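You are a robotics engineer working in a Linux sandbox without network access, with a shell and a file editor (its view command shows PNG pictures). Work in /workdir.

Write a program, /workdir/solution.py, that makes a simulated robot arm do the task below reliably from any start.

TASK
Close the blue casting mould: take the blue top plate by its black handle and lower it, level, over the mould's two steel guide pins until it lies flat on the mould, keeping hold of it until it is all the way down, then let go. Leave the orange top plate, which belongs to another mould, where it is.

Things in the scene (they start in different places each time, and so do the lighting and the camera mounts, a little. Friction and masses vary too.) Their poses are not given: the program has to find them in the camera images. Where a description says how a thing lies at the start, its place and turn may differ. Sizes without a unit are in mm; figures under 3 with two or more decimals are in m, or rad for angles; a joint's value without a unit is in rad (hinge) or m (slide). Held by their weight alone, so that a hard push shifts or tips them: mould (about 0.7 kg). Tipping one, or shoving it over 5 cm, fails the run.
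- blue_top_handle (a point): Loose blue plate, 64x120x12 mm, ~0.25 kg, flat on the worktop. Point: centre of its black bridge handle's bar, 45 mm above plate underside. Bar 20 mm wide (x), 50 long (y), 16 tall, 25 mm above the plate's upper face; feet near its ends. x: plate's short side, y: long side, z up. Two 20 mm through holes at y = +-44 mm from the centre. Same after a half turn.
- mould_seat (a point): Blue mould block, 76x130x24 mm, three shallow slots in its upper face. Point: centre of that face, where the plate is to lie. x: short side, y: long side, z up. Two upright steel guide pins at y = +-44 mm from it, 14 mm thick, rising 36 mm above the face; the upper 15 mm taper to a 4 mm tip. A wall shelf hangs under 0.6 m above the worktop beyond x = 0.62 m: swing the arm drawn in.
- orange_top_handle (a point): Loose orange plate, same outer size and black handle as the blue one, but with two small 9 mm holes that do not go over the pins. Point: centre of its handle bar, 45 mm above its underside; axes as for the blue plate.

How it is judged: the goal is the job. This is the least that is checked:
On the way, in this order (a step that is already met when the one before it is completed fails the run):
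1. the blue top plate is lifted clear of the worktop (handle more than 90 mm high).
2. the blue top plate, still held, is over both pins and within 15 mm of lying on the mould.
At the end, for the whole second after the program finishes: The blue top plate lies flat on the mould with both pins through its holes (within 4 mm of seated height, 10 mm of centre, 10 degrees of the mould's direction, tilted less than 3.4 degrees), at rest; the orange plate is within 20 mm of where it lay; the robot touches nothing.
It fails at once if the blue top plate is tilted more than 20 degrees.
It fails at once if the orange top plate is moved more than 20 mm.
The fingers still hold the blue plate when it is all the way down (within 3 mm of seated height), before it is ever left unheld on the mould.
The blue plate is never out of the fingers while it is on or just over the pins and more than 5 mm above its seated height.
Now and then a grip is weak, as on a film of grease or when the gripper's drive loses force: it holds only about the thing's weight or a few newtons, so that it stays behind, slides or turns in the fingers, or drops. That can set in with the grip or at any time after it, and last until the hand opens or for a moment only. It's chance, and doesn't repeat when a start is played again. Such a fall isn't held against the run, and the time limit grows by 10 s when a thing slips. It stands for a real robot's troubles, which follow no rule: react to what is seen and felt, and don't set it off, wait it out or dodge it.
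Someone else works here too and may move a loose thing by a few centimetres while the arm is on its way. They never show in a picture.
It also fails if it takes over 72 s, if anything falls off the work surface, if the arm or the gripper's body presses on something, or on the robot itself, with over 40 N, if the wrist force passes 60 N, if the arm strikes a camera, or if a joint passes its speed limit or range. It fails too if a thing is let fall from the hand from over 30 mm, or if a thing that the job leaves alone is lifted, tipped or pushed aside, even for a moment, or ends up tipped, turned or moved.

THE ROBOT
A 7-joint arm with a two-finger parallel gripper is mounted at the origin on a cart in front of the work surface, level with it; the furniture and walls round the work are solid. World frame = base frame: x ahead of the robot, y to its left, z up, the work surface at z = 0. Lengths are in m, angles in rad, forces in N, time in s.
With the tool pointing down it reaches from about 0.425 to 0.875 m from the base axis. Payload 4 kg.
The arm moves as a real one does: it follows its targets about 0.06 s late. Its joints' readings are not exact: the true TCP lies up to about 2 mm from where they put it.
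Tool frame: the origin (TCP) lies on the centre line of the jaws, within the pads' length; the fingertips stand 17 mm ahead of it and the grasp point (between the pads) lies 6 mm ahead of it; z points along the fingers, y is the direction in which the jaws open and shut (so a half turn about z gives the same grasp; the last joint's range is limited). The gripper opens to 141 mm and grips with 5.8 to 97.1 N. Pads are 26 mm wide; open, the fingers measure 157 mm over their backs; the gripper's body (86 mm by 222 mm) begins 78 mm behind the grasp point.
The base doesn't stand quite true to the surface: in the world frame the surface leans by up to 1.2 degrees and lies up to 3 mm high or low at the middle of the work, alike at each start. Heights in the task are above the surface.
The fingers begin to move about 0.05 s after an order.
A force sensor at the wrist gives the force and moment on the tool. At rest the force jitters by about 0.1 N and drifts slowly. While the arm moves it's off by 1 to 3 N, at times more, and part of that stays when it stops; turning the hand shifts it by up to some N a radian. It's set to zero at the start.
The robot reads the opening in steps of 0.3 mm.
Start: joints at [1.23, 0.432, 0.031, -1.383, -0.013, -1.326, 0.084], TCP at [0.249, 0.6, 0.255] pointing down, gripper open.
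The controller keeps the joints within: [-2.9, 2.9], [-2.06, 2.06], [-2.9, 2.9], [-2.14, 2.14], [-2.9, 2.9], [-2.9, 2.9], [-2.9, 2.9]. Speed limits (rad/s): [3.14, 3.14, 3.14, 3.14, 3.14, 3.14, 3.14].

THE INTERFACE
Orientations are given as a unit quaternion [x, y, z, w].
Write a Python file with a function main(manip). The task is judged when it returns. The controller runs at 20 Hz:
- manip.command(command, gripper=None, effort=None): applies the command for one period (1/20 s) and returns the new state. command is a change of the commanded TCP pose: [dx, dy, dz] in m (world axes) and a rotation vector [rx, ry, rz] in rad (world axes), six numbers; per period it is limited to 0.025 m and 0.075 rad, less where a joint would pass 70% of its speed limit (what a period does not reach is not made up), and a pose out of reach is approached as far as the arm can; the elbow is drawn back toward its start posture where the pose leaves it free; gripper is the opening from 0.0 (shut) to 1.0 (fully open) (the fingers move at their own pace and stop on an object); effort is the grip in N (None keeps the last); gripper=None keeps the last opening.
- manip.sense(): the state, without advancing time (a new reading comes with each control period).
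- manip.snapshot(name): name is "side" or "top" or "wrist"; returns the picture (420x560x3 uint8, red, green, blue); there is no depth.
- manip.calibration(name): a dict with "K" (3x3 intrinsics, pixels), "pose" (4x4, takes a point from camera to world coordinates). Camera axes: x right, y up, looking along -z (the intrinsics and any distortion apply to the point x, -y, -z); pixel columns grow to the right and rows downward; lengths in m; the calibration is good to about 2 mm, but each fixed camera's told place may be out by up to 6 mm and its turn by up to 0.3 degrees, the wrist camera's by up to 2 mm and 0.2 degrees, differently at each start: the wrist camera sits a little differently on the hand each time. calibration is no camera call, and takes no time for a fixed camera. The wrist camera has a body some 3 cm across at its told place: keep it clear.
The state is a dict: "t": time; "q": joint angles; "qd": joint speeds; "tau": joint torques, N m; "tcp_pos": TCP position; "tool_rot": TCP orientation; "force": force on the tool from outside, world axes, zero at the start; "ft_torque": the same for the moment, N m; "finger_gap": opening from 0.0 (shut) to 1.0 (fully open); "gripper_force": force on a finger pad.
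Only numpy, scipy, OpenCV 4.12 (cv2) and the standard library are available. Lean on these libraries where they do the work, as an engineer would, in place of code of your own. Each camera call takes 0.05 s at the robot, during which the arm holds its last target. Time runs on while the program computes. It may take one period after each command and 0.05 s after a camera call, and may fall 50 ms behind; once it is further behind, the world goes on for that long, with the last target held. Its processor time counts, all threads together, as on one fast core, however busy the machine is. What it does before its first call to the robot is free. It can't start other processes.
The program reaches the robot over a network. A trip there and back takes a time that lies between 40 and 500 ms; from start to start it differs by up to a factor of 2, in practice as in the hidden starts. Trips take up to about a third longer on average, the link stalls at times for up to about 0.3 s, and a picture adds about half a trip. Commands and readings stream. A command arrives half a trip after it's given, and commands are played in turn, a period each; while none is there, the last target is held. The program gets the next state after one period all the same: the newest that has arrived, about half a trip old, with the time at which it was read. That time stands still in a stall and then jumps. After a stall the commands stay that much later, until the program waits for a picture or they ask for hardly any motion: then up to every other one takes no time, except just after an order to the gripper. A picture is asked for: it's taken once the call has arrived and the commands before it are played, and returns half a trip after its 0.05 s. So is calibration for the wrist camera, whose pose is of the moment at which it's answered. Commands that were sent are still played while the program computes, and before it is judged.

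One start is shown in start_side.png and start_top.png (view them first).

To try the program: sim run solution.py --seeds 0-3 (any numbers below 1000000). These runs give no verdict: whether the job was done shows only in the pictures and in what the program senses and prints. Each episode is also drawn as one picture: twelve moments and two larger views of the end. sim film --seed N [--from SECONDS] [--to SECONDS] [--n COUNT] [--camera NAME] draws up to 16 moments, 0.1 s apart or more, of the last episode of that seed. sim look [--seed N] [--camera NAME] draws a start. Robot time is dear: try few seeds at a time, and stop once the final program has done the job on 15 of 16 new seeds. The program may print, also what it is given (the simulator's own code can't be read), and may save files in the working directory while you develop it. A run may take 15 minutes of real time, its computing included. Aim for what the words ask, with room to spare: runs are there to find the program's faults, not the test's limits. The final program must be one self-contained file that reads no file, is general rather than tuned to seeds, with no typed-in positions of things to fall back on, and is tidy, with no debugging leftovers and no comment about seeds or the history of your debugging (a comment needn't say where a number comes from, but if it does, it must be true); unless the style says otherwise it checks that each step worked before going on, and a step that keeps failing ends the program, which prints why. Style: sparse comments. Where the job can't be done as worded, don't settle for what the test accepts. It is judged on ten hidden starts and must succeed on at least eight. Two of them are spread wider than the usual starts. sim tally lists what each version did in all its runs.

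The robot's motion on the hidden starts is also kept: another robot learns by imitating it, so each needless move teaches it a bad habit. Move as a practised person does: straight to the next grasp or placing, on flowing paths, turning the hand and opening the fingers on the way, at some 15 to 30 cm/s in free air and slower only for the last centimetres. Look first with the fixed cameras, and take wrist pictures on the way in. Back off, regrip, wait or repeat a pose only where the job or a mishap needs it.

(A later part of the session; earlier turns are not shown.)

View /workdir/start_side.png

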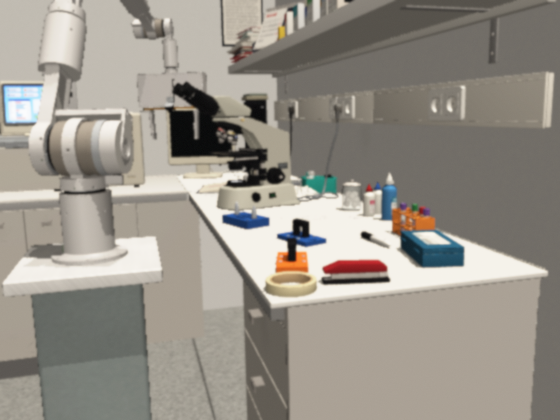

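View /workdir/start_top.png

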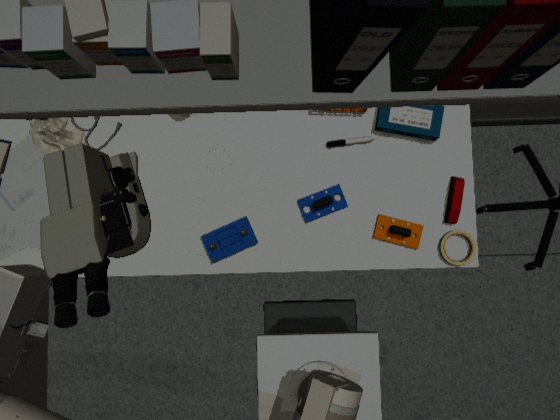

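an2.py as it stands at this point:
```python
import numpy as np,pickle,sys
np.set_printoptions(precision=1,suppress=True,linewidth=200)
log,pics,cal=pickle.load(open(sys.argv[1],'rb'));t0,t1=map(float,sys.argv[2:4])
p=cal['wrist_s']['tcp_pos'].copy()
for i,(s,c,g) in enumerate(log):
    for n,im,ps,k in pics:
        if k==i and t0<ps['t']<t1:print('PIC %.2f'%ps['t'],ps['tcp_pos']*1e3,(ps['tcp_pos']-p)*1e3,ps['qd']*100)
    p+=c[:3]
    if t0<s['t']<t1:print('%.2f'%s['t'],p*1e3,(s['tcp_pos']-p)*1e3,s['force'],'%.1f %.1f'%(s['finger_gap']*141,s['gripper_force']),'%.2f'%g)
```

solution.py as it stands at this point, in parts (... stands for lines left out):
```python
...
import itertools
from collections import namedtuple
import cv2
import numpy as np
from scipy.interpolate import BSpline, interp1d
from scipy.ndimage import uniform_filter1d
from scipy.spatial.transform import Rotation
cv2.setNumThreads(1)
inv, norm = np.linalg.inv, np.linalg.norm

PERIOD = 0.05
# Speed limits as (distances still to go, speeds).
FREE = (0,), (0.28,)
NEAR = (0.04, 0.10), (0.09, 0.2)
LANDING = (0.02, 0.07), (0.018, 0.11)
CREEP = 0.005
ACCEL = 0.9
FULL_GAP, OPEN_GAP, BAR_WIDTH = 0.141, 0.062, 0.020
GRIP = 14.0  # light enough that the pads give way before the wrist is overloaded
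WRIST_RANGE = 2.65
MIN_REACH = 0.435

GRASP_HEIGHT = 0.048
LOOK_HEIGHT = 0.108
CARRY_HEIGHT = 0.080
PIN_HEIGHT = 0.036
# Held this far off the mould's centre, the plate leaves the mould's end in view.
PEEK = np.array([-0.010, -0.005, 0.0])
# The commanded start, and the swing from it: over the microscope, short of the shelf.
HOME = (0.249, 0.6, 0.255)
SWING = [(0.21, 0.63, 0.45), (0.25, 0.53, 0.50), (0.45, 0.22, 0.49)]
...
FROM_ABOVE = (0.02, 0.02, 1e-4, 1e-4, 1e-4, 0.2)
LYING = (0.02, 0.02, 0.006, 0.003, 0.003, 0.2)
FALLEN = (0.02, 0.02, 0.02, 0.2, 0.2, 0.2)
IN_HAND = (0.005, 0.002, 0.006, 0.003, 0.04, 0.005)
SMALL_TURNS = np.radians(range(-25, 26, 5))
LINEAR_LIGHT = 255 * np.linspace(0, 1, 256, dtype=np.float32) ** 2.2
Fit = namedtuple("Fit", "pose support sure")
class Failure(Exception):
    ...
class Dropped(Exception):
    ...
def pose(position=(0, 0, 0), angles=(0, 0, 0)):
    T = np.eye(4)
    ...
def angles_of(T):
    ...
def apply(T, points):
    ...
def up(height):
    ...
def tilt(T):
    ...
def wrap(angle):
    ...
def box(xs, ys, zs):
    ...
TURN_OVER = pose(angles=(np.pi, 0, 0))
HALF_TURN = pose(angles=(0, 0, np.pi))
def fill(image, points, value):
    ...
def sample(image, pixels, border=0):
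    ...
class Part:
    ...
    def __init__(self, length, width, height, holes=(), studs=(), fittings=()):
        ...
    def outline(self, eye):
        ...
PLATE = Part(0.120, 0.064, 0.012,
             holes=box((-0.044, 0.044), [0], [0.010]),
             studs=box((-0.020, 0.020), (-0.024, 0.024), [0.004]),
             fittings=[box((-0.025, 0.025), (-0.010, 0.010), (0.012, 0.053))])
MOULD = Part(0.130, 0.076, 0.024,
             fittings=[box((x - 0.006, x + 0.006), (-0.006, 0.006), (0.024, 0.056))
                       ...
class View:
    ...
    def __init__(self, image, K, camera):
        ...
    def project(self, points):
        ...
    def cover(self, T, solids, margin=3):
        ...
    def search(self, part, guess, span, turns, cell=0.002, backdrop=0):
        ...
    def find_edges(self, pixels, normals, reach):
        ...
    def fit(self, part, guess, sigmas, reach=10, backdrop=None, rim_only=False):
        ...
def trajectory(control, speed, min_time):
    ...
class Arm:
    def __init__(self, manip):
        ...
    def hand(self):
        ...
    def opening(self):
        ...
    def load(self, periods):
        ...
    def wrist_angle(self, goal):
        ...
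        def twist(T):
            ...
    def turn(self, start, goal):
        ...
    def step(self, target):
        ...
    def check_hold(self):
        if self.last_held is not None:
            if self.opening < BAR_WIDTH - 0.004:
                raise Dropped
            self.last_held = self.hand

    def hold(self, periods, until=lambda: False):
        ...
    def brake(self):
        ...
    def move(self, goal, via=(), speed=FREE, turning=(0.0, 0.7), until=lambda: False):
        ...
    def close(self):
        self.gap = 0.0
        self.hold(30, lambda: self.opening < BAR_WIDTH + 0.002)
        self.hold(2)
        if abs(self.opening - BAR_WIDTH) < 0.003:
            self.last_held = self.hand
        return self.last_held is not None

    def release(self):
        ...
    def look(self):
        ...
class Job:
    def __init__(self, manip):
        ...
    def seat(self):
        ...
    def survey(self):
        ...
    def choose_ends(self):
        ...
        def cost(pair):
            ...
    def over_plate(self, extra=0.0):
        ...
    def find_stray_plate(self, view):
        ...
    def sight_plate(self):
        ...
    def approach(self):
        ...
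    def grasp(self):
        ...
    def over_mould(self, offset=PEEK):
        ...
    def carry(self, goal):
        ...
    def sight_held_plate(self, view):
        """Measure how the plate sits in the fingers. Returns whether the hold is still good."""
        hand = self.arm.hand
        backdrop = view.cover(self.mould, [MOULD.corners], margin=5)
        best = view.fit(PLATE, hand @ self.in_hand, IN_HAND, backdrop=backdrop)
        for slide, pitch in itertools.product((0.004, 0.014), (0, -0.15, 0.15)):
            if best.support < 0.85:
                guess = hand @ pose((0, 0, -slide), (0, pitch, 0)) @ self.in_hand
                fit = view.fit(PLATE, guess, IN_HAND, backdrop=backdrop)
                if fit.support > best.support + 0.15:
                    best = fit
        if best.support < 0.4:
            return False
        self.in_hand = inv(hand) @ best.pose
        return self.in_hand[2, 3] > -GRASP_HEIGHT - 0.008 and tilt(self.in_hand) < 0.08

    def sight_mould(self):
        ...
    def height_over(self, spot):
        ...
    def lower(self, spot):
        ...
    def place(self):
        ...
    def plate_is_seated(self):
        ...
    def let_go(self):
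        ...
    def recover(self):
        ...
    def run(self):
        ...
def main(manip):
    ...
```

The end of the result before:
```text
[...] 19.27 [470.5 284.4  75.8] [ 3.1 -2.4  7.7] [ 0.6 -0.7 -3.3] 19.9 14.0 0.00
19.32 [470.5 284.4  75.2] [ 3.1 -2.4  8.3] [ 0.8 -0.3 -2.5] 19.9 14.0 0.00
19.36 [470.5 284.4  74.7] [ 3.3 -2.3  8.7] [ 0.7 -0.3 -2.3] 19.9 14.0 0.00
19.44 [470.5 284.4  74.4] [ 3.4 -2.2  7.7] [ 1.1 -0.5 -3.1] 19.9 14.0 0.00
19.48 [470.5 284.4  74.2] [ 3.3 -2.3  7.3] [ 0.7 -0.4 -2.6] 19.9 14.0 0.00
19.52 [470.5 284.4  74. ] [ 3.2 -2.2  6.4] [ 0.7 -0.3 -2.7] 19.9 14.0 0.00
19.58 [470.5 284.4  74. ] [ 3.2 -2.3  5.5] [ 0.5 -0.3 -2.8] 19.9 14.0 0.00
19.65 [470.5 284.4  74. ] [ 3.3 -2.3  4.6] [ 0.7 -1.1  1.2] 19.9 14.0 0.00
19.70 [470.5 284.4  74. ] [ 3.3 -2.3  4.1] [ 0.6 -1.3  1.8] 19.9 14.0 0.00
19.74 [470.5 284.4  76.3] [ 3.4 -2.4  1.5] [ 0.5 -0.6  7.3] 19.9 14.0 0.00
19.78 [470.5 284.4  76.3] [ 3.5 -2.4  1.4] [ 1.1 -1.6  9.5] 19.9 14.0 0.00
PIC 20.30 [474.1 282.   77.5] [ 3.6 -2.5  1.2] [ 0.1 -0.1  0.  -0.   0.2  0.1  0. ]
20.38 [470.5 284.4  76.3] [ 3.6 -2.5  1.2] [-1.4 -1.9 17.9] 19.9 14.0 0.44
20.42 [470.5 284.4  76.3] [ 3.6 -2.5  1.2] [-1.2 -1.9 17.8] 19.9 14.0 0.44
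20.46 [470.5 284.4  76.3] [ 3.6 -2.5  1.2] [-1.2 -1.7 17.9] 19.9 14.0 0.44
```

```bash
cd /workdir; sed -i 's/if self.opening < BAR_WIDTH - 0.004:/if self.opening < BAR_WIDTH - 0.0015:/; s/LANDING = (0.02, 0.07), (0.018, 0.11)/LANDING = (0.023, 0.065), (0.015, 0.12)/; s/if abs(self.opening - BAR_WIDTH) < 0.003:/if abs(self.opening - BAR_WIDTH) < 0.0012:/' solution.py
(cat solution.py hooks.py; cat <<'E'
_a=Job.approach
def g(j):_a(j);j.mould=j.mould@pose((.03,.015,0),(0,0,.12))
Job.approach=g
_l=Job.lower
def l(j,s):j.in_hand=up(.012)@j.in_hand;return _l(j,s)
Job.lower=l
E
) > inj_early.py; sim run inj_early.py --seeds 118
(cat solution.py hooks.py; echo 'WRIST_RANGE=1.7') > inj_flip.py; sim run inj_flip.py --seeds 102
mk(){ (cat solution.py hooks.py inj.py; echo "AT,LEN=$1,$2") > inj_$1.py; sim run inj_$1.py --seeds $3; }
mk 22 3 106; cat solution.py hooks.py > dev.py; sim run dev.py --seeds 100
```

```text
seed 118: ran (18.57 s, 0.47 s of it while the program computed)
  peaks (forces smoothed over 0.04 s; joint_speed as a share of its limit): {'wrist_N': 22.98, 'joint_speed': 0.38}; upsets: ['blue_top was moved 15 mm at 4.4 s']
  printed:
          mould [539.7 362.    0. ] [ 0.   0.  73.5] 1.00 True
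          plate [469.8   7.4   0. ] [  0.   -0.  128.6] 1.00 True
          plate [460.   16.3  -3.8] [ -0.   -0.  128.8] 0.98 True
    5.47 approach None err [0.7 1.7 1.1] F [ 0.5 -0.4  0.1]
    7.42 grasp None err [0.3 0.2 0.4] F [ 0.7 -0.2  0.5]
    9.82 carry None err [ -9.  -56.3   1.8] F [ 1.2  0.7 -3.6]
          mould [543.3 357.5  -3.9] [-0.  -0.  73.5] 1.00 False
          plate [527.6 390.5  77.5] [-0.2  1.  79.6] 0.53 False
          plate [527.6 390.5  77.4] [-0.1  0.9 79.6] 0.53 False
          plate [527.6 390.7  76.5] [-0.1 -1.4 79.9] 0.50 False
          plate [527.6 390.4  78.2] [-0.2  2.6 79.5] 0.53 False
          plate [527.6 390.5  77.2] [-0.1  0.8 79.6] 0.53 False
          plate [527.6 390.7  76.5] [-0.1 -1.4 79.8] 0.50 False
          plate [527.6 390.4  78. ] [-0.2  2.5 79.5] 0.53 False
          mould [539.  365.4   1.7] [-0.  -0.  74.1] 1.00 True
          plate [547.4 327.8  76.9] [-0.  -0.2 73.6] 0.99 True
          plate [540.5 366.2  26.1] [-0.3 -0.1 74.1] 0.97 True
    15.33 lower True err [2.  0.6 1.4] F [-1.5 -2.6 17.7] inhand [ -2.7   0.2 -46.4] [-0.   0.4 -0.1] h 0.4
          plate [540.3 366.4  25.6] [ 0.  -0.  74.2] 1.00 True
    17.06 let_go None err [0.3 0.2 0.3] F [ 0.8 -0.3  0.1]
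    the mould is closed
    d/r8935.pkl weak []
seed 118 drawn, picture: /workdir/pics/film_19_118.png
1 run
seed 102: ran (16.07 s, 0.2 s of it while the program computed)
  peaks (forces smoothed over 0.04 s; joint_speed as a share of its limit): {'wrist_N': 17.38, 'joint_speed': 0.21}; upsets: ['blue_top was moved 26 mm at 4.6 s']
  printed:
          mould [435. -84.   0.] [ 0.  -0.  78.4] 1.00 True
          plate [ 570.8 -128.8    0. ] [ 0.   0.  92.9] 1.00 True
          plate [ 540.1 -122.3   -6.9] [ -0.1   0.1 -86.6] 0.99 True
    5.67 approach None err [0.4 1.  0.1] F [ 0.6 -0.3  0.3]
    7.67 grasp None err [ 0.5  0.3 -0.9] F [ 0.9 -0.1 -2.7]
    9.12 carry None err [ 9.7 -2.7  2.3] F [ 0.1 -0.7 -2.3]
          mould [428.4 -86.9  -5.1] [  -0.    -0.  -101.7] 1.00 True
          plate [431.8 -74.7  77.6] [  -0.     0.4 -102. ] 0.93 True
    12.89 lower True err [0.7 0.2 2.5] F [ 0.6 -0.3  2.3] inhand [  2.1  -0.6 -44.8] [ 0.   0.3 -0. ] h 0.7
          plate [429.3 -86.2  20.1] [  -0.     0.  -101.7] 1.00 True
    14.62 let_go None err [0.1 0.4 0.1] F [ 1.   0.1 -0.2]
    the mould is closed
    d/r1963.pkl weak []
seed 102 drawn, picture: /workdir/pics/film_20_102.png
1 run
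seed 106: ran (27.86 s, 0.86 s of it while the program computed)
  peaks (forces smoothed over 0.04 s; joint_speed as a share of its limit): {'wrist_N': 18.62, 'joint_speed': 0.54}
  printed:
          mould [ 392.8 -152.8    0. ] [ 0.  -0.  87.7] 1.00 True
          plate [487.5  76.9   0. ] [ 0.   0.  47.9] 1.00 True
          plate [489.5  84.1  -1.5] [ 0.   0.  48.2] 0.99 True
    5.75 approach None err [0.2 3.1 1. ] F [ 0.9 -0.2  0.2]
    7.76 grasp None err [0.3 0.4 0.3] F [ 0.9 -0.4  2.5]
    INJECT 8.75 [486.   79.5 108.1]
    the plate slipped out of the fingers, fetching it again
          plate [448.8 -36.3   8.8] [-0.   0.1 63.8] 0.83 True
          mould [ 397.1 -147.7   -1.4] [-0.  -0.  88.2] 0.39 False
          plate [ 394.7 -145.5   22.5] [ 0.  -0.  87.7] 0.00 False
          plate [448.  -37.3  11.4] [-0.4 11.5 62.6] 0.99 True
          plate [448.  -37.3  11.4] [-0.4 11.5 62.6] 0.99 True
          plate [448.  -37.3  11.4] [-0.4 11.5 62.6] 0.99 True
    11.30 recover None err [0.3 0.6 0.4] F [ 1.  -0.3  0.3]
    13.81 grasp None err [0.6 0.3 0.5] F [0.9 0.1 0.5]
    the plate slipped out of the fingers, fetching it again
          plate [449.6 -32.6   9.6] [-0.   0.2 63. ] 0.82 True
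          mould [ 394.6 -147.4   -1.4] [ 0.  -0.  87.7] 0.37 False
          plate [ 394.7 -145.5   22.5] [ 0.  -0.  87.7] 0.00 False
          plate [449.2 -33.7  10.9] [-1.3 10.9 62.4] 1.00 True
          plate [449.2 -33.7  10.9] [-1.3 11.  62.4] 1.00 True
          plate [449.2 -33.7  11. ] [-1.2 11.  62.4] 1.00 True
    16.32 recover None err [0.5 1.4 1.1] F [ 0.9 -0.5 -0.1]
    18.66 grasp None err [0.6 0.3 0.5] F [ 0.8 -0.6  0.2]
    20.15 carry None err [25.8 59.2  2.3] F [ 0.8 -0.1 -2.2]
          mould [ 401.  -143.7   -3. ] [ 0.   0.  88.7] 1.00 True
          plate [ 399.1 -155.3   78.5] [ 0.   1.1 87.9] 0.98 True
    24.43 lower True err [0.4 0.1 2.7] F [-1.1 -0.9  3. ] inhand [ -1.3   0.  -49.2] [0.  1.  0.2] h 0.4
          plate [ 402.5 -143.4   21.3] [ 0.  -0.  88.1] 1.00 True
    26.32 let_go None err [0.1 0.3 0.2] F [ 0.3 -0.4 -0.2]
    the mould is closed
    d/r2225.pkl weak [('9.35', 0.0)]
seed 106 drawn, picture: /workdir/pics/film_21_106.png
1 run
seed 100: ran (18.35 s, 0.33 s of it while the program computed)
  peaks (forces smoothed over 0.04 s; joint_speed as a share of its limit): {'wrist_N': 20.04, 'joint_speed': 0.37}
  printed:
          mould [ 488.5 -234.6   -0. ] [-0.   0.  63.7] 1.00 True
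          plate [493.4 327.6   0. ] [ -0.    0.  140.5] 1.00 True
          plate [496.7 337.2   1.5] [ -0.    0.  140.2] 0.98 True
    5.32 approach None err [0.9 0.2 1.2] F [1.2 0.3 0.4]
    7.41 grasp None err [-0.2  0.1  0.5] F [0.4 0.2 0.7]
    10.47 carry None err [-2.8 33.8  1.5] F [-0.7 -3.2 -2.6]
          mould [ 494.1 -223.7   -3.7] [ 0.   0.  64.3] 1.00 True
          plate [ 493.2 -235.5   82.2] [-0.1 -0.4 63.5] 1.00 True
    14.73 lower True err [ 0.3 -0.   2.5] F [-0.7 -2.1  2.6] inhand [ -0.6  -1.  -47.5] [-0.  -0.5 -0.1] h 0.1
          plate [ 494.9 -223.6   19.5] [-0.  -0.  64.3] 1.00 True
    16.78 let_go None err [0.1 0.4 0.3] F [ 0.8 -0.3  0. ]
    the mould is closed
    d/r7244.pkl weak []
seed 100 drawn, picture: /workdir/pics/film_22_100.png
1 run
```

```bash
cd /workdir; python3 an2.py d/r2225.pkl 13.4 16.0;  sim film --seed 106 --from 9 --to 20 --n 12 --camera wrist; ls -t pics | head -1 | xargs -I{} cp pics/{} a.png; sim tally | tail -7
```

View /workdir/a.png

View /workdir/pics/film_19_118.png

```text
13.42 [448.9 -25.8  58.7] [ 3.8 -2.7  0.3] [0.9 0.  0.3] 59.8 0.0 0.00
13.45 [448.9 -25.8  58.7] [ 3.9 -2.7  0.3] [ 0.7 -0.3 -0.1] 56.2 0.0 0.00
13.50 [448.9 -25.8  58.7] [ 3.8 -2.6  0.3] [ 0.7 -0.3  0.4] 49.8 0.0 0.00
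13.56 [448.9 -25.8  58.7] [ 3.8 -2.6  0.2] [ 0.7 -0.3  0.2] 41.8 0.0 0.00
13.62 [448.9 -25.8  58.7] [ 3.8 -2.6  0.2] [ 0.7 -0.2  0.2] 33.8 0.0 0.00
13.67 [448.9 -25.8  58.7] [ 3.8 -2.6  0.2] [ 0.6 -0.1  0.1] 26.6 0.0 0.00
13.72 [448.9 -25.8  58.7] [ 3.7 -2.6  0.2] [0.4 0.2 0.8] 19.9 15.3 0.00
13.76 [448.9 -25.8  58.7] [ 3.8 -2.6  0.2] [ 1.1 -0.2  0.5] 19.9 14.0 0.00
13.81 [448.9 -25.8  58.7] [ 3.8 -2.6  0.2] [0.9 0.1 0.5] 20.2 14.0 0.00
13.86 [448.9 -25.8  58.9] [ 3.8 -2.6  0. ] [ 1.1 -0.1  0.6] 20.2 14.0 0.00
13.91 [448.9 -25.8  59.5] [ 3.7 -2.6 -0.6] [-0.   0.7  1.1] 19.9 14.2 0.00
13.95 [448.9 -25.8  61. ] [ 3.8 -2.6 -2.1] [ 1.8 -0.  -0. ] 19.9 14.0 0.00
13.99 [448.9 -25.8  63.5] [ 3.8 -2.6 -4.7] [ 0.7 -0.   0. ] 19.9 14.0 0.00
14.04 [448.9 -25.8  67.5] [ 3.8 -2.6 -8.6] [ 0.9 -0.1  0.1] 19.9 14.0 0.00
14.10 [448.9 -25.8  73.1] [  3.8  -2.6 -14.3] [0.8 0.2 0.3] 19.9 14.0 0.00
14.16 [448.9 -25.8  80.2] [  3.8  -2.5 -21.4] [ 1.  -0.1  0.1] 19.9 14.0 0.00
14.21 [448.7 -26.2  88.2] [  4.   -2.1 -29.3] [ 0.9 -0.1  0.1] 19.9 14.0 0.00
14.27 [448.4 -27.   96.4] [  4.3  -1.3 -37.5] [ 0.9  0.  -0.2] 19.9 14.0 0.00
14.30 [447.8 -28.5 104.2] [  4.7   0.1 -45.3] [ 2.4 -0.2 -1. ] 19.9 14.0 0.00
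14.35 [446.7 -30.9 111.2] [  4.1   2.2 -51.6] [ 0.5  0.4 -1.8] 19.9 14.0 0.00
14.39 [445.1 -34.8 117. ] [  4.4   5.6 -55.7] [ 0.7 -0.3 -2.1] 19.9 14.0 0.00
14.44 [442.9 -40.3 121.1] [  5.9  10.8 -55.9] [ 0.5  0.1 -2.6] 19.9 14.0 0.00
14.51 [439.8 -47.6 123.7] [  9.4  18.1 -50. ] [ 0.7 -0.9 -2.5] 19.9 14.0 0.00
14.55 [436.2 -56.4 125.3] [ 13.7  27.  -45. ] [ 1.1 -0.7 -1.6] 19.4 13.5 0.00
14.60 [431.9 -66.6 126.2] [ 18.4  37.  -37.6] [ 0.1 -0.9  0.1] 7.5 0.0 0.00
14.66 [427.7 -76.8 127.2] [ 22.6  46.1 -28.7] [0.1 0.  0.7] 2.2 0.0 0.00
14.68 [424.5 -84.5 127.8] [ 25.7  53.2 -25.5] [ 0.4 -0.6  1.1] 1.4 0.0 0.00
14.71 [422.3 -89.6 128.3] [ 27.5  57.6 -22.3] [0.8 0.4 1. ] 0.8 0.0 0.00
14.76 [421.3 -92.2 128.5] [ 27.8  57.8 -15.8] [1.  1.6 0.1] 0.6 0.0 0.00
14.86 [421.3 -92.1 128.5] [25.6 47.  -5.4] [0.3 0.1 2.9] 0.6 0.0 0.44
14.91 [421.5 -91.5 128.6] [22.  38.2 -3. ] [0.2 0.4 1.7] 0.6 0.0 0.44
14.96 [422.  -90.4 128.7] [16.9 27.6 -1.4] [-2.  -1.6  3.9] 0.6 0.0 0.44
15.00 [422.8 -88.3 129. ] [15.1 20.7 -2.2] [ 0.7  2.9 -2.4] 0.6 0.0 0.44
15.03 [424.  -85.  129.4] [12.  13.3 -1.8] [ 1.6 -0.2  0.2] 0.6 0.0 0.44
15.09 [425.9 -80.3 130. ] [ 5.7 -1.  -1.4] [ 1.  -1.4 -0.4] 0.6 0.0 0.44
15.14 [428.2 -74.2 130.8] [ -0.4 -16.3  -1.6] [-0.9  0.2 -0.7] 0.6 0.0 0.44
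15.20 [431.  -67.  131.7] [ -6.6 -32.2  -1.9] [ 0.2 -2.   0.1] 0.6 0.0 0.44
15.26 [434.  -59.3 132.7] [-12.1 -41.2  -2.9] [-2.4 -1.5  0.9] 2.2 0.0 0.44
15.31 [436.9 -51.6 133.7] [-13.2 -45.1  -4.5] [0.3 1.5 0.4] 7.2 0.0 0.44
15.36 [439.7 -44.5 134.6] [-13.5 -47.3  -5.8] [4.4 3.7 0.8] 13.6 0.0 0.44
15.42 [442.1 -38.3 135.3] [-16.6 -51.3  -7.3] [-0.4 -1.4 -0.4] 21.6 0.0 0.44
15.47 [443.9 -33.6 135.9] [-18.  -54.1  -7.8] [ 0.4 -1.4 -0.5] 28.8 0.0 0.44
15.51 [445.1 -30.4 136.4] [-18.  -55.   -7.8] [ 0.1 -0.9 -0.4] 34.6 0.0 0.44
15.57 [445.9 -28.3 136.6] [-16.4 -52.5  -7.1] [ 1.  -1.8 -0. ] 42.9 0.0 0.44
15.62 [446.4 -27.1 136.8] [-14.2 -46.4  -6.4] [ 1.1 -1.4 -0.1] 50.1 0.0 0.44
15.68 [446.6 -26.6 136.8] [-10.6 -37.8  -5.4] [ 1.1 -0.8  0.2] 57.9 0.0 0.44
15.71 [446.6 -26.5 136.9] [ -8.6 -32.8  -4.7] [ 0.4 -0.6  0. ] 59.8 0.0 0.44
15.76 [446.6 -26.5 136.9] [ -5.7 -25.5  -3.7] [0.1 0.5 0.5] 61.2 0.0 0.44
picture: /workdir/pics/part_2_106.png
version 8, inj_60.py: 1 runs, on seeds 2; peak wrist force 52 N, highest fall 21 mm, largest shift of a thing to be left alone 0 mm
version 9, inj_shallow.py: 1 runs, on seeds 5; peak wrist force 16 N, highest fall 0 mm, largest shift of a thing to be left alone 0 mm
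version 10, inj_early.py: 1 runs, on seeds 118; peak wrist force 23 N, highest fall 0 mm, largest shift of a thing to be left alone 0 mm
version 11, inj_flip.py: 1 runs, on seeds 102; peak wrist force 17 N, highest fall 0 mm, largest shift of a thing to be left alone 0 mm
version 12, inj_22.py: 1 runs, on seeds 106; peak wrist force 19 N, highest fall 45 mm, largest shift of a thing to be left alone 0 mm
version 13, dev.py: 1 runs, on seeds 100; peak wrist force 20 N, highest fall 0 mm, largest shift of a thing to be left alone 0 mm
The program as it stands hasn't run.
```

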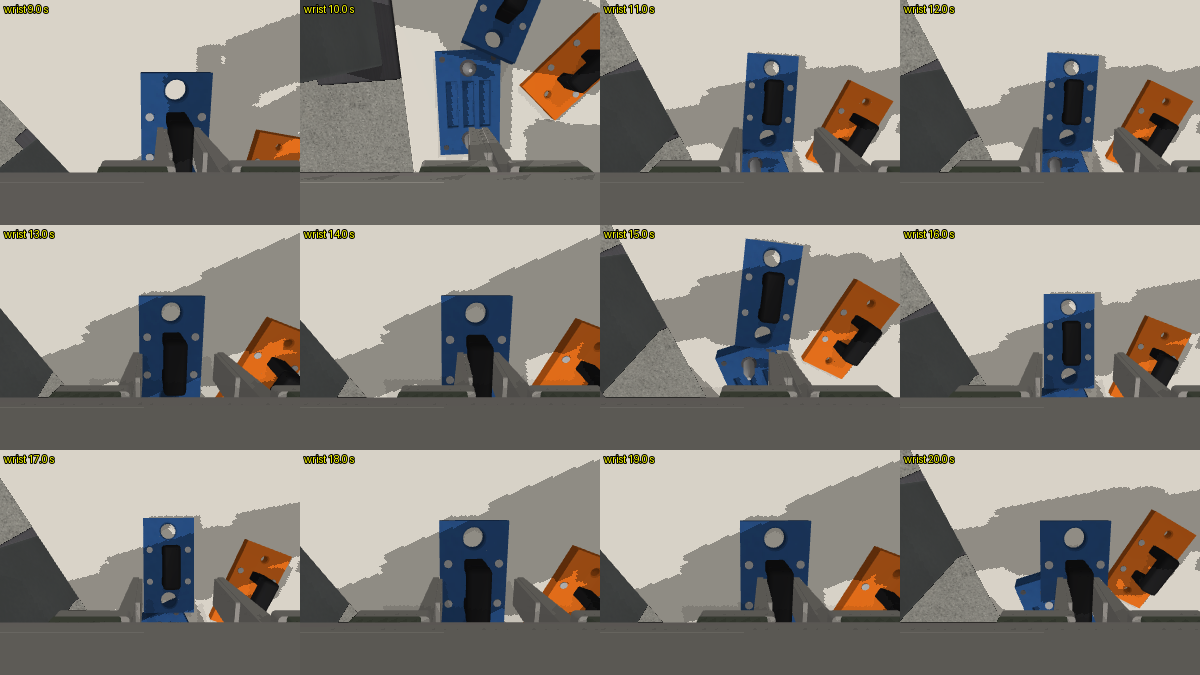

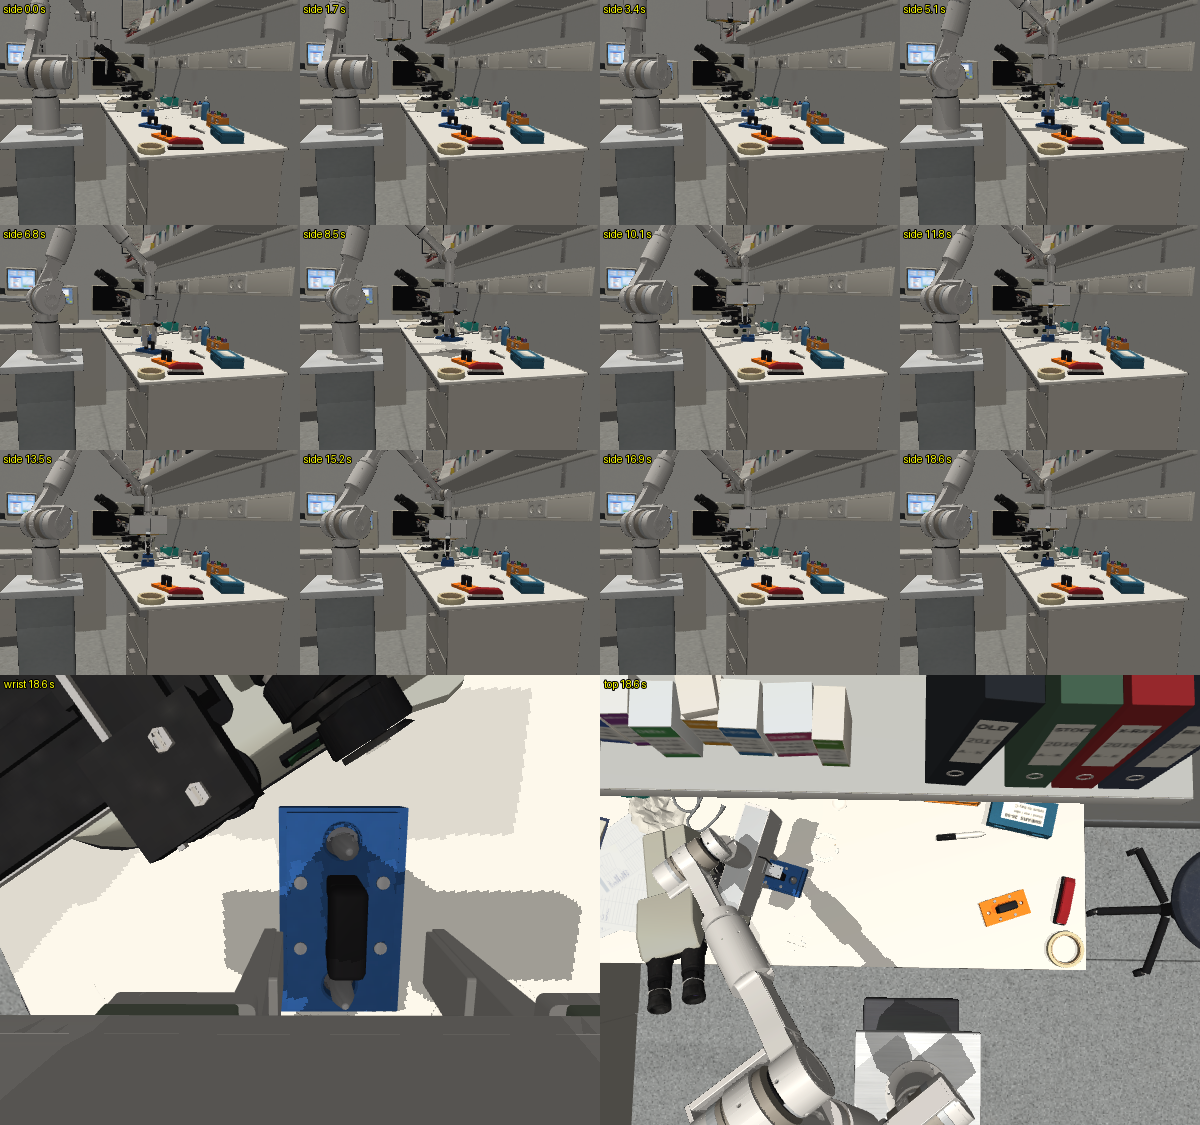

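```bash
cd /workdir; python3 - <<'E'
s=open('solution.py').read()
def rep(a,b):
    global s
    assert s.count(a)==1,a
    s=s.replace(a,b)
rep('CARRY_HEIGHT = 0.080','CARRY_HEIGHT = 0.087')
rep('''        if best.support < 0.4:
            return False
        self.in_hand = inv(hand) @ best.pose
        return self.in_hand[2, 3] > -GRASP_HEIGHT - 0.008 and tilt(self.in_hand) < 0.08
''','''        if best.support > 0.6:
            self.in_hand = inv(hand) @ best.pose
        slide = -self.in_hand[2, 3] - GRASP_HEIGHT
        return best.support > 0.4 and slide < 0.008 and tilt(self.in_hand) < 0.08
''')
open('solution.py','w').write(s)
from solution import *
for L in(.13,.55):
    st=np.array([.45,0,0]);top=st+[0,0,.08];end=top+[0,L,0];lead=top+(end-top)*.05/max(L,.17)
    p=trajectory([st]+[st+k*(top-st) for k in(.25,.5,1)]+[lead,(top+end)/2,end],FREE,0);print(L,np.interp([.005,.015,.03],p[:,1],p[:,2]).round(3))
E
sed -n '1,52p;225,400p' solution.py; python3 -m pyflakes solution.py; sim run solution.py --seeds 2000-2007
```

```text
0.13 [0.062 0.074 0.078]
0.55 [0.059 0.072 0.077]
"""Close the blue mould: lower its top plate over the guide pins, then let go.

Poses are 4x4 matrices. A part's frame is at the centre of its underside, x along
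its long side, z up. The hand frame is the tool frame turned over so that z is up.
"""
import itertools
from collections import namedtuple

import cv2
import numpy as np
from scipy.interpolate import BSpline, interp1d
from scipy.ndimage import uniform_filter1d
from scipy.spatial.transform import Rotation

cv2.setNumThreads(1)
inv, norm = np.linalg.inv, np.linalg.norm

PERIOD = 0.05
# Speed limits as (distances still to go, speeds).
FREE = (0,), (0.28,)
NEAR = (0.04, 0.10), (0.09, 0.2)
LANDING = (0.023, 0.065), (0.015, 0.12)
CREEP = 0.005
ACCEL = 0.9
FULL_GAP, OPEN_GAP, BAR_WIDTH = 0.141, 0.062, 0.020
GRIP = 14.0  # light enough that the pads give way before the wrist is overloaded
WRIST_RANGE = 2.65
MIN_REACH = 0.435

GRASP_HEIGHT = 0.048
LOOK_HEIGHT = 0.108
CARRY_HEIGHT = 0.087
PIN_HEIGHT = 0.036
# Held this far off the mould's centre, the plate leaves the mould's end in view.
PEEK = np.array([-0.010, -0.005, 0.0])
# The commanded start, and the swing from it: over the microscope, short of the shelf.
HOME = (0.249, 0.6, 0.255)
SWING = [(0.21, 0.63, 0.45), (0.25, 0.53, 0.50), (0.45, 0.22, 0.49)]

# Prior standard deviations of a fit: x, y, z, roll, pitch, yaw.
FROM_ABOVE = (0.02, 0.02, 1e-4, 1e-4, 1e-4, 0.2)
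LYING = (0.02, 0.02, 0.006, 0.003, 0.003, 0.2)
FALLEN = (0.02, 0.02, 0.02, 0.2, 0.2, 0.2)
IN_HAND = (0.005, 0.002, 0.006, 0.003, 0.04, 0.005)

SMALL_TURNS = np.radians(range(-25, 26, 5))
LINEAR_LIGHT = 255 * np.linspace(0, 1, 256, dtype=np.float32) ** 2.2

Fit = namedtuple("Fit", "pose support sure")


class Failure(Exception):
            drift = inv(guess) @ T
            covariance = inv(J * weight @ J.T + np.diag(sigmas ** -2))
            step = covariance @ (J @ (weight * error) - np.r_[drift[:3, 3], angles_of(drift)] / sigmas ** 2)
            T = T @ pose(step[:3], step[3:])
        support = np.sum(found & (abs(error) < 1.5)) / max(shown.sum(), 1)
        spread = np.sqrt(np.diag(covariance))
        return Fit(T, support, support > 0.7 and max(*spread[:2], 0.06 * spread[5]) < 0.001)


def trajectory(control, speed, min_time):
    """One point per period along a spline, within the speed and acceleration limits."""
    degree = min(3, len(control) - 1)
    knots = np.r_[[0] * degree, np.linspace(0, 1, len(control) - degree + 1), [1] * degree]
    points = BSpline(knots, np.array(control), degree)(np.linspace(0, 1, 150))
    chords = np.diff(points, axis=0)
    ds = norm(chords, axis=1) + 1e-9
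    s = np.r_[0, np.cumsum(ds)]
    bend = norm(np.diff(chords / ds[:, None], axis=0), axis=1) / ds[1:] + 1e-9
    cap = np.r_[0, np.minimum(np.interp(s[-1] - s[1:-1], *speed) ** 2, ACCEL / bend), 0]
    v = np.sqrt(np.min(cap + 2 * ACCEL * abs(s - s[:, None]), axis=1))
    t = np.r_[0, np.cumsum(2 * ds / (v[1:] + v[:-1]))]
    times = np.linspace(0, t[-1], int(max(t[-1], min_time) / PERIOD) + 2)
    timed = interp1d(t, points, axis=0)(np.pad(times, (2, 3), mode="edge"))
    # Averaging over the period of the arm's sway lets it stop without ringing.
    return uniform_filter1d(timed, 7, axis=0, mode="nearest")


class Arm:
    def __init__(self, manip):
        self.manip = manip
        calibration = manip.calibration("wrist")
        self.state = manip.sense()
        self.K, self.mount = calibration["K"], inv(self.hand) @ calibration["pose"]
        self.target = pose(HOME, angles_of(self.hand))
        self.stride = np.zeros(3)
        self.gap = OPEN_GAP
        self.last_held = None
        self.loads = [self.state["force"][2]]

    @property
    def hand(self):
        T = pose(self.state["tcp_pos"])
        T[:3, :3] = Rotation.from_quat(self.state["tool_rot"]).as_matrix()
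        return T @ TURN_OVER

    @property
    def opening(self):
        return self.state["finger_gap"] * FULL_GAP

    def load(self, periods):
        return np.median(self.loads[-periods:])

    def wrist_angle(self, goal):
        """Roughly where the last joint will stand with the hand at goal."""
        def twist(T):
            return np.arctan2(T[1, 3], T[0, 3]) - angles_of(T)[2]
        return wrap(self.state["q"][6] + twist(goal) - twist(self.hand))

    def turn(self, start, goal):
        """Turn of the hand from start to goal, the way round that the last joint allows."""
        swing = np.arctan2(goal[1, 3], goal[0, 3]) - np.arctan2(start[1, 3], start[0, 3])
        return swing - self.wrist_angle(goal) + self.wrist_angle(start)

    def step(self, target):
        self.stride = target[:3, 3] - self.target[:3, 3]
        turn = Rotation.from_matrix(target[:3, :3] @ self.target[:3, :3].T).as_rotvec()
        self.state = self.manip.command(np.r_[self.stride, turn], self.gap / FULL_GAP, GRIP)
        self.target = target
        self.loads.append(self.state["force"][2])
        self.check_hold()

    def check_hold(self):
        if self.last_held is not None:
            if self.opening < BAR_WIDTH - 0.0015:
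                raise Dropped
            self.last_held = self.hand

    def hold(self, periods, until=lambda: False):
        for _ in range(periods):
            self.step(self.target)
            if until():
                return True
        return False

    def brake(self):
        """Stop. A descent is reversed at once, as the commands run ahead of the readings."""
        stride = np.r_[self.stride[:2], 0.006 if self.stride[2] < -1e-4 else self.stride[2]]
        for share in np.linspace(1, 0, 4, endpoint=False):
            self.step(pose(share * stride) @ self.target)

    def move(self, goal, via=(), speed=FREE, turning=(0.0, 0.7), until=lambda: False):
        """Flow past the via points to goal, turning during the given share of the way.

        Returns True if until() cut the move short.
        """
        start = angles_of(self.target)
        change = np.r_[(angles_of(goal) - start)[:2], self.turn(self.target, goal)]
        first, last = turning
        points = trajectory([self.target[:3, 3], *via, goal[:3, 3]], speed,
                            1.1 * norm(change) / (last - first))
        shares = np.clip((np.linspace(0, 1, len(points)) - first) / (last - first), 0, 1)
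        for point, u in zip(points, shares):
            self.step(pose(point, start + change * u * u * (3 - 2 * u)))
            if until():
                return True
        return False

    def close(self):
        self.gap = 0.0
        self.hold(30, lambda: self.opening < BAR_WIDTH + 0.002)
        self.hold(2)
        if abs(self.opening - BAR_WIDTH) < 0.0012:
            self.last_held = self.hand
        return self.last_held is not None

    def release(self):
        self.gap, self.last_held = OPEN_GAP, None
        if not self.hold(40, lambda: self.opening > BAR_WIDTH + 0.004):
            raise Failure("the fingers do not open")

    def look(self):
        """Wrist picture, with the gripper masked out."""
        self.hold(1)
        image = self.manip.snapshot("wrist")
        self.state = self.manip.sense()
        self.check_hold()
        view = View(image, self.K, self.hand @ self.mount)
        inner = self.opening / 2
        solids = [box((-0.043, 0.022), (-0.111, 0.111), (0.072, 0.1))]
        solids += [box((-0.013, 0.013), (s * inner, s * (inner + 0.009)), (-0.017, 0.072)) for s in (-1, 1)]
        view.hidden = view.cover(self.hand, solids, margin=5)
        # The controller does not make up motion that it had to cut short.
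        if norm(self.hand[:3, 3] - self.target[:3, 3]) > 0.006:
            self.hold(6)
            self.target = self.hand
        return view


class Job:
    def __init__(self, manip):
        self.manip = manip
        self.arm = Arm(manip)
        self.plate = self.mould = None
        self.in_hand = up(-GRASP_HEIGHT)

    @property
    def seat(self):
        return self.mould @ up(MOULD.height)

    def survey(self):
        """Find the mould and the plate anywhere in the top camera's view of the worktop."""
        calibration = self.manip.calibration("top")
        for _ in range(3):
            view = View(self.manip.snapshot("top"), calibration["K"], calibration["pose"])
            axis = calibration["pose"][:3, 2]
            middle = pose(view.eye - axis * view.eye[2] / axis[2])
            fits = []
            for part in (MOULD, PLATE):
                guess = view.search(part, middle, (0.22, 0.52), np.radians(range(0, 180, 10)), cell=0.005)
                fits.append(view.fit(part, guess, FROM_ABOVE, reach=5, rim_only=True))
                view.hidden = view.cover(fits[-1].pose, [part.corners], margin=1)
            if all(fit.sure for fit in fits):
                self.mould, self.plate = (fit.pose for fit in fits)
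                return
        raise Failure("the top camera does not show the blue mould and its plate")

    def choose_ends(self):
        """Both parts are the same after a half turn: take the ends that need least turning."""
        arm = self.arm

        def cost(pair):
            excess = sum(max(abs(arm.wrist_angle(T)) - WRIST_RANGE, 0) for T in pair)
            return abs(arm.turn(arm.target, pair[0])) + 2 * abs(arm.turn(*pair)) + 100 * excess

        ends = [(T, T @ HALF_TURN) for T in (self.plate, self.mould)]
        self.plate, self.mould = min(itertools.product(*ends), key=cost)
seed 2000: ran (16.51 s, 0.22 s of it while the program computed)
  peaks (forces smoothed over 0.04 s; joint_speed as a share of its limit): {'wrist_N': 16.85, 'joint_speed': 0.26}; upsets: ['blue_top was moved 18 mm at 4.4 s']
  printed:
    the mould is closed
seed 2001: ran (17.55 s, 0.12 s of it while the program computed)
  peaks (forces smoothed over 0.04 s; joint_speed as a share of its limit): {'wrist_N': 18.26, 'joint_speed': 0.33}
  printed:
    the mould is closed
seed 2002: ran (16.02 s, 0.22 s of it while the program computed)
  peaks (forces smoothed over 0.04 s; joint_speed as a share of its limit): {'wrist_N': 13.21, 'joint_speed': 0.19}
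  printed:
    the mould is closed
seed 2003: ran (17.76 s, 0.26 s of it while the program computed)
  peaks (forces smoothed over 0.04 s; joint_speed as a share of its limit): {'wrist_N': 12.45, 'joint_speed': 0.26}
  printed:
    the mould is closed
seed 2004: ran (17.28 s, 0.11 s of it while the program computed)
  peaks (forces smoothed over 0.04 s; joint_speed as a share of its limit): {'wrist_N': 16.28, 'joint_speed': 0.25}; upsets: ['blue_top was moved 35 mm at 4.5 s']
  printed:
    the mould is closed
seed 2005: ran (17.71 s, 0.24 s of it while the program computed)
  peaks (forces smoothed over 0.04 s; joint_speed as a share of its limit): {'wrist_N': 14.05, 'joint_speed': 0.24}; upsets: ['blue_top was moved 27 mm at 4.9 s']
  printed:
    the mould is closed
seed 2006: ran (17.72 s, 0.21 s of it while the program computed)
  peaks (forces smoothed over 0.04 s; joint_speed as a share of its limit): {'wrist_N': 12.55, 'joint_speed': 0.39}; upsets: ['blue_top was moved 24 mm at 4.7 s']
  printed:
    the mould is closed
seed 2007: ran (17.01 s, 0.27 s of it while the program computed)
  peaks (forces smoothed over 0.04 s; joint_speed as a share of its limit): {'wrist_N': 16.99, 'joint_speed': 0.19}; upsets: ['blue_top was moved 34 mm at 4.6 s']
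  printed:
    the mould is closed
seed 2000 drawn, picture: /workdir/pics/film_30_2000.png
seed 2001 drawn, picture: /workdir/pics/film_30_2001.png
seed 2002 drawn, picture: /workdir/pics/film_30_2002.png
seed 2003 drawn, picture: /workdir/pics/film_30_2003.png
seed 2004 drawn, picture: /workdir/pics/film_30_2004.png
seed 2005 drawn, picture: /workdir/pics/film_30_2005.png
seed 2006 drawn, picture: /workdir/pics/film_30_2006.png
seed 2007 drawn, picture: /workdir/pics/film_30_2007.png
8 run
```

```bash
cd /workdir; sed -i "s/# Averaging over the period of the arm's sway lets it stop without ringing./# Softer starts and stops make the arm sway less./" solution.py; sim run solution.py --seeds 2008-2015 | grep -v drawn; sim tally | tail -4; python3 - <<'E'
import cv2,glob,numpy as np
ims=[]
for s in range(2000,2016):
    im=cv2.imread(glob.glob(f'pics/film_*_{s}.png')[0]);a=im[675+110:675+350,240:440];b=cv2.resize(im[675+100:675+320,740:1130],(270,152));b=np.vstack([b,np.zeros((88,270,3),'u1')])
    t=np.hstack([a,b]);cv2.putText(t,str(s),(290,200),0,.8,(255,255,255),2);ims.append(t)
cv2.imwrite('a.png',np.vstack([np.hstack(ims[i:i+4]) for i in range(0,16,4)]))
E
```

View /workdir/a.png

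```text
seed 2008: ran (16.07 s, 0.2 s of it while the program computed)
  peaks (forces smoothed over 0.04 s; joint_speed as a share of its limit): {'wrist_N': 16.79, 'joint_speed': 0.25}
  printed:
    the mould is closed
seed 2009: ran (17.36 s, 0.28 s of it while the program computed)
  peaks (forces smoothed over 0.04 s; joint_speed as a share of its limit): {'wrist_N': 16.72, 'joint_speed': 0.19}; upsets: ['blue_top was moved 31 mm at 4.4 s']
  printed:
    the mould is closed
seed 2010: ran (17.87 s, 0.14 s of it while the program computed)
  peaks (forces smoothed over 0.04 s; joint_speed as a share of its limit): {'wrist_N': 8.27, 'joint_speed': 0.35}
  printed:
    the mould is closed
seed 2011: ran (17.48 s, 0.17 s of it while the program computed)
  peaks (forces smoothed over 0.04 s; joint_speed as a share of its limit): {'wrist_N': 19.19, 'joint_speed': 0.25}; upsets: ['blue_top was moved 30 mm at 4.4 s']
  printed:
    the mould is closed
seed 2012: ran (16.63 s, 0.15 s of it while the program computed)
  peaks (forces smoothed over 0.04 s; joint_speed as a share of its limit): {'wrist_N': 15.31, 'joint_speed': 0.19}
  printed:
    the mould is closed
seed 2013: ran (17.57 s, 0.22 s of it while the program computed)
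  peaks (forces smoothed over 0.04 s; joint_speed as a share of its limit): {'wrist_N': 11.73, 'joint_speed': 0.28}; upsets: ['blue_top was moved 24 mm at 4.6 s']
  printed:
    the mould is closed
seed 2014: ran (17.14 s, 0.23 s of it while the program computed)
  peaks (forces smoothed over 0.04 s; joint_speed as a share of its limit): {'wrist_N': 15.01, 'joint_speed': 0.31}; upsets: ['blue_top was moved 28 mm at 3.9 s']
  printed:
    the mould is closed
seed 2015: ran (17.67 s, 0.22 s of it while the program computed)
  peaks (forces smoothed over 0.04 s; joint_speed as a share of its limit): {'wrist_N': 12.29, 'joint_speed': 0.27}; upsets: ['blue_top was moved 31 mm at 4.7 s']
  printed:
    the mould is closed
8 run
version 12, inj_22.py: 1 runs, on seeds 106; peak wrist force 19 N, highest fall 45 mm, largest shift of a thing to be left alone 0 mm
version 13, dev.py: 1 runs, on seeds 100; peak wrist force 20 N, highest fall 0 mm, largest shift of a thing to be left alone 0 mm
version 14, solution.py: 8 runs, on seeds 2000-2007; peak wrist force 18 N, highest fall 0 mm, largest shift of a thing to be left alone 0 mm
version 15, solution.py as it stands: 8 runs, on seeds 2008-2015; peak wrist force 19 N, highest fall 0 mm, largest shift of a thing to be left alone 0 mm
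```

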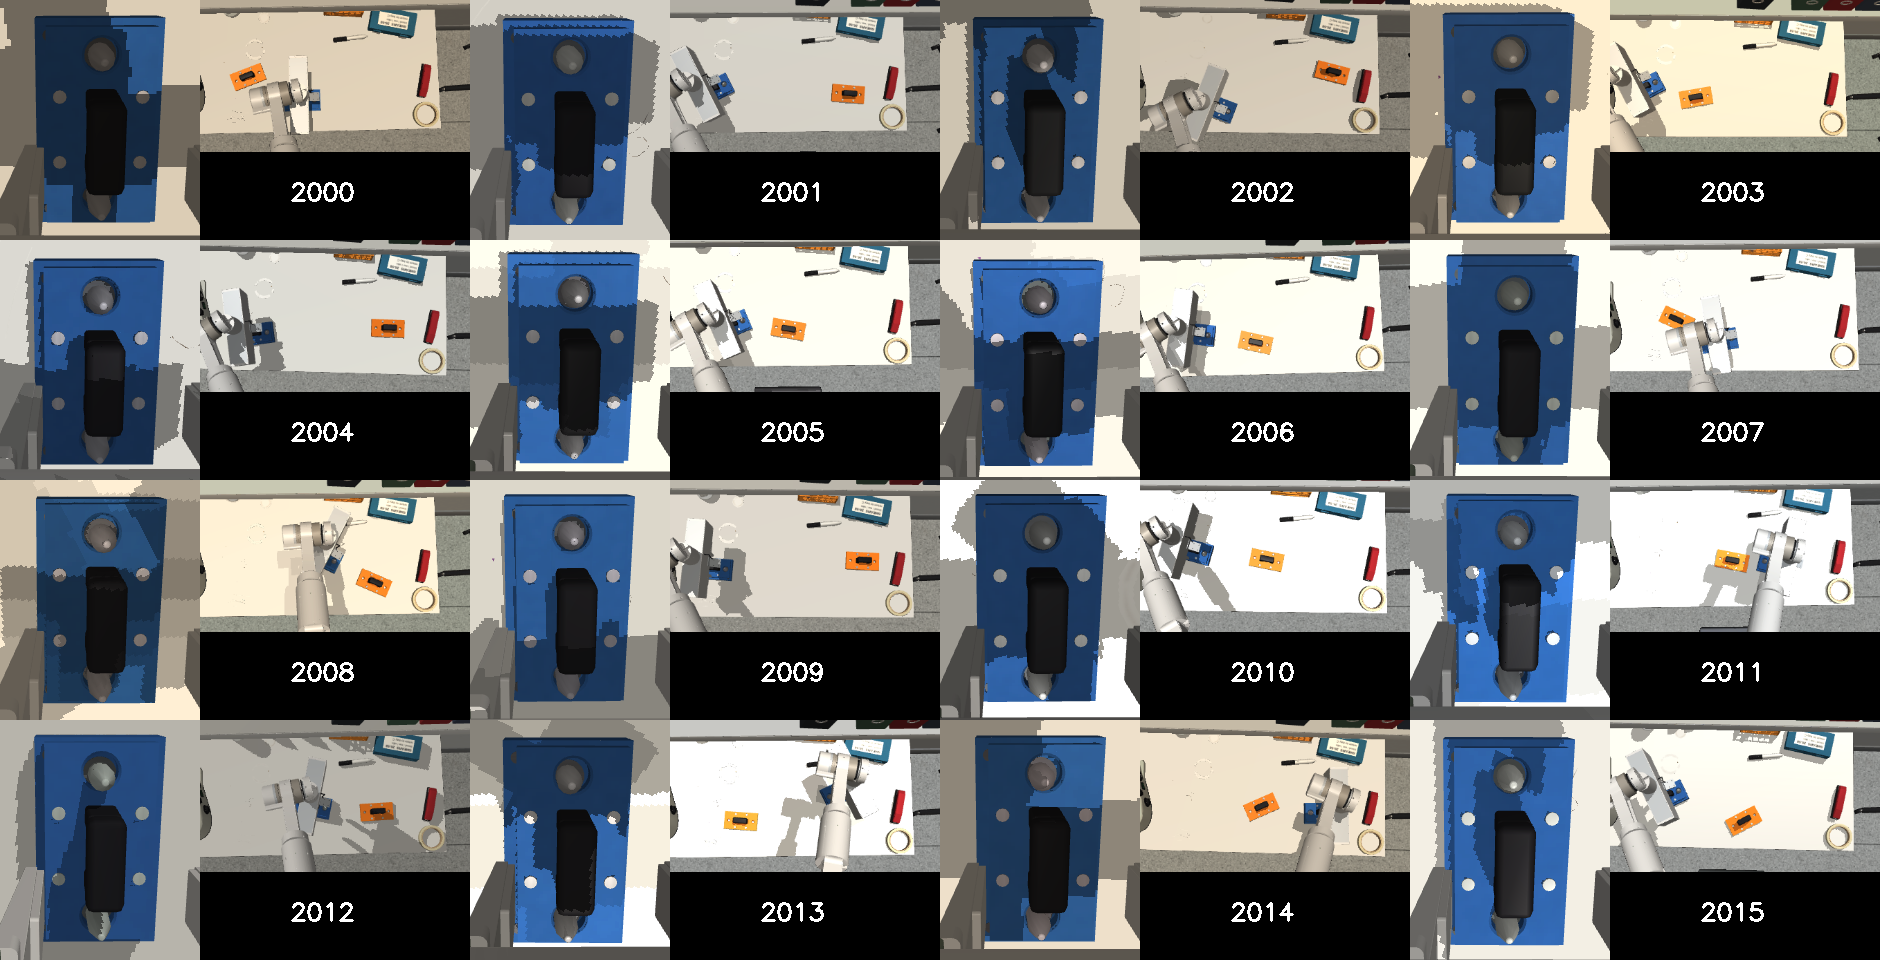

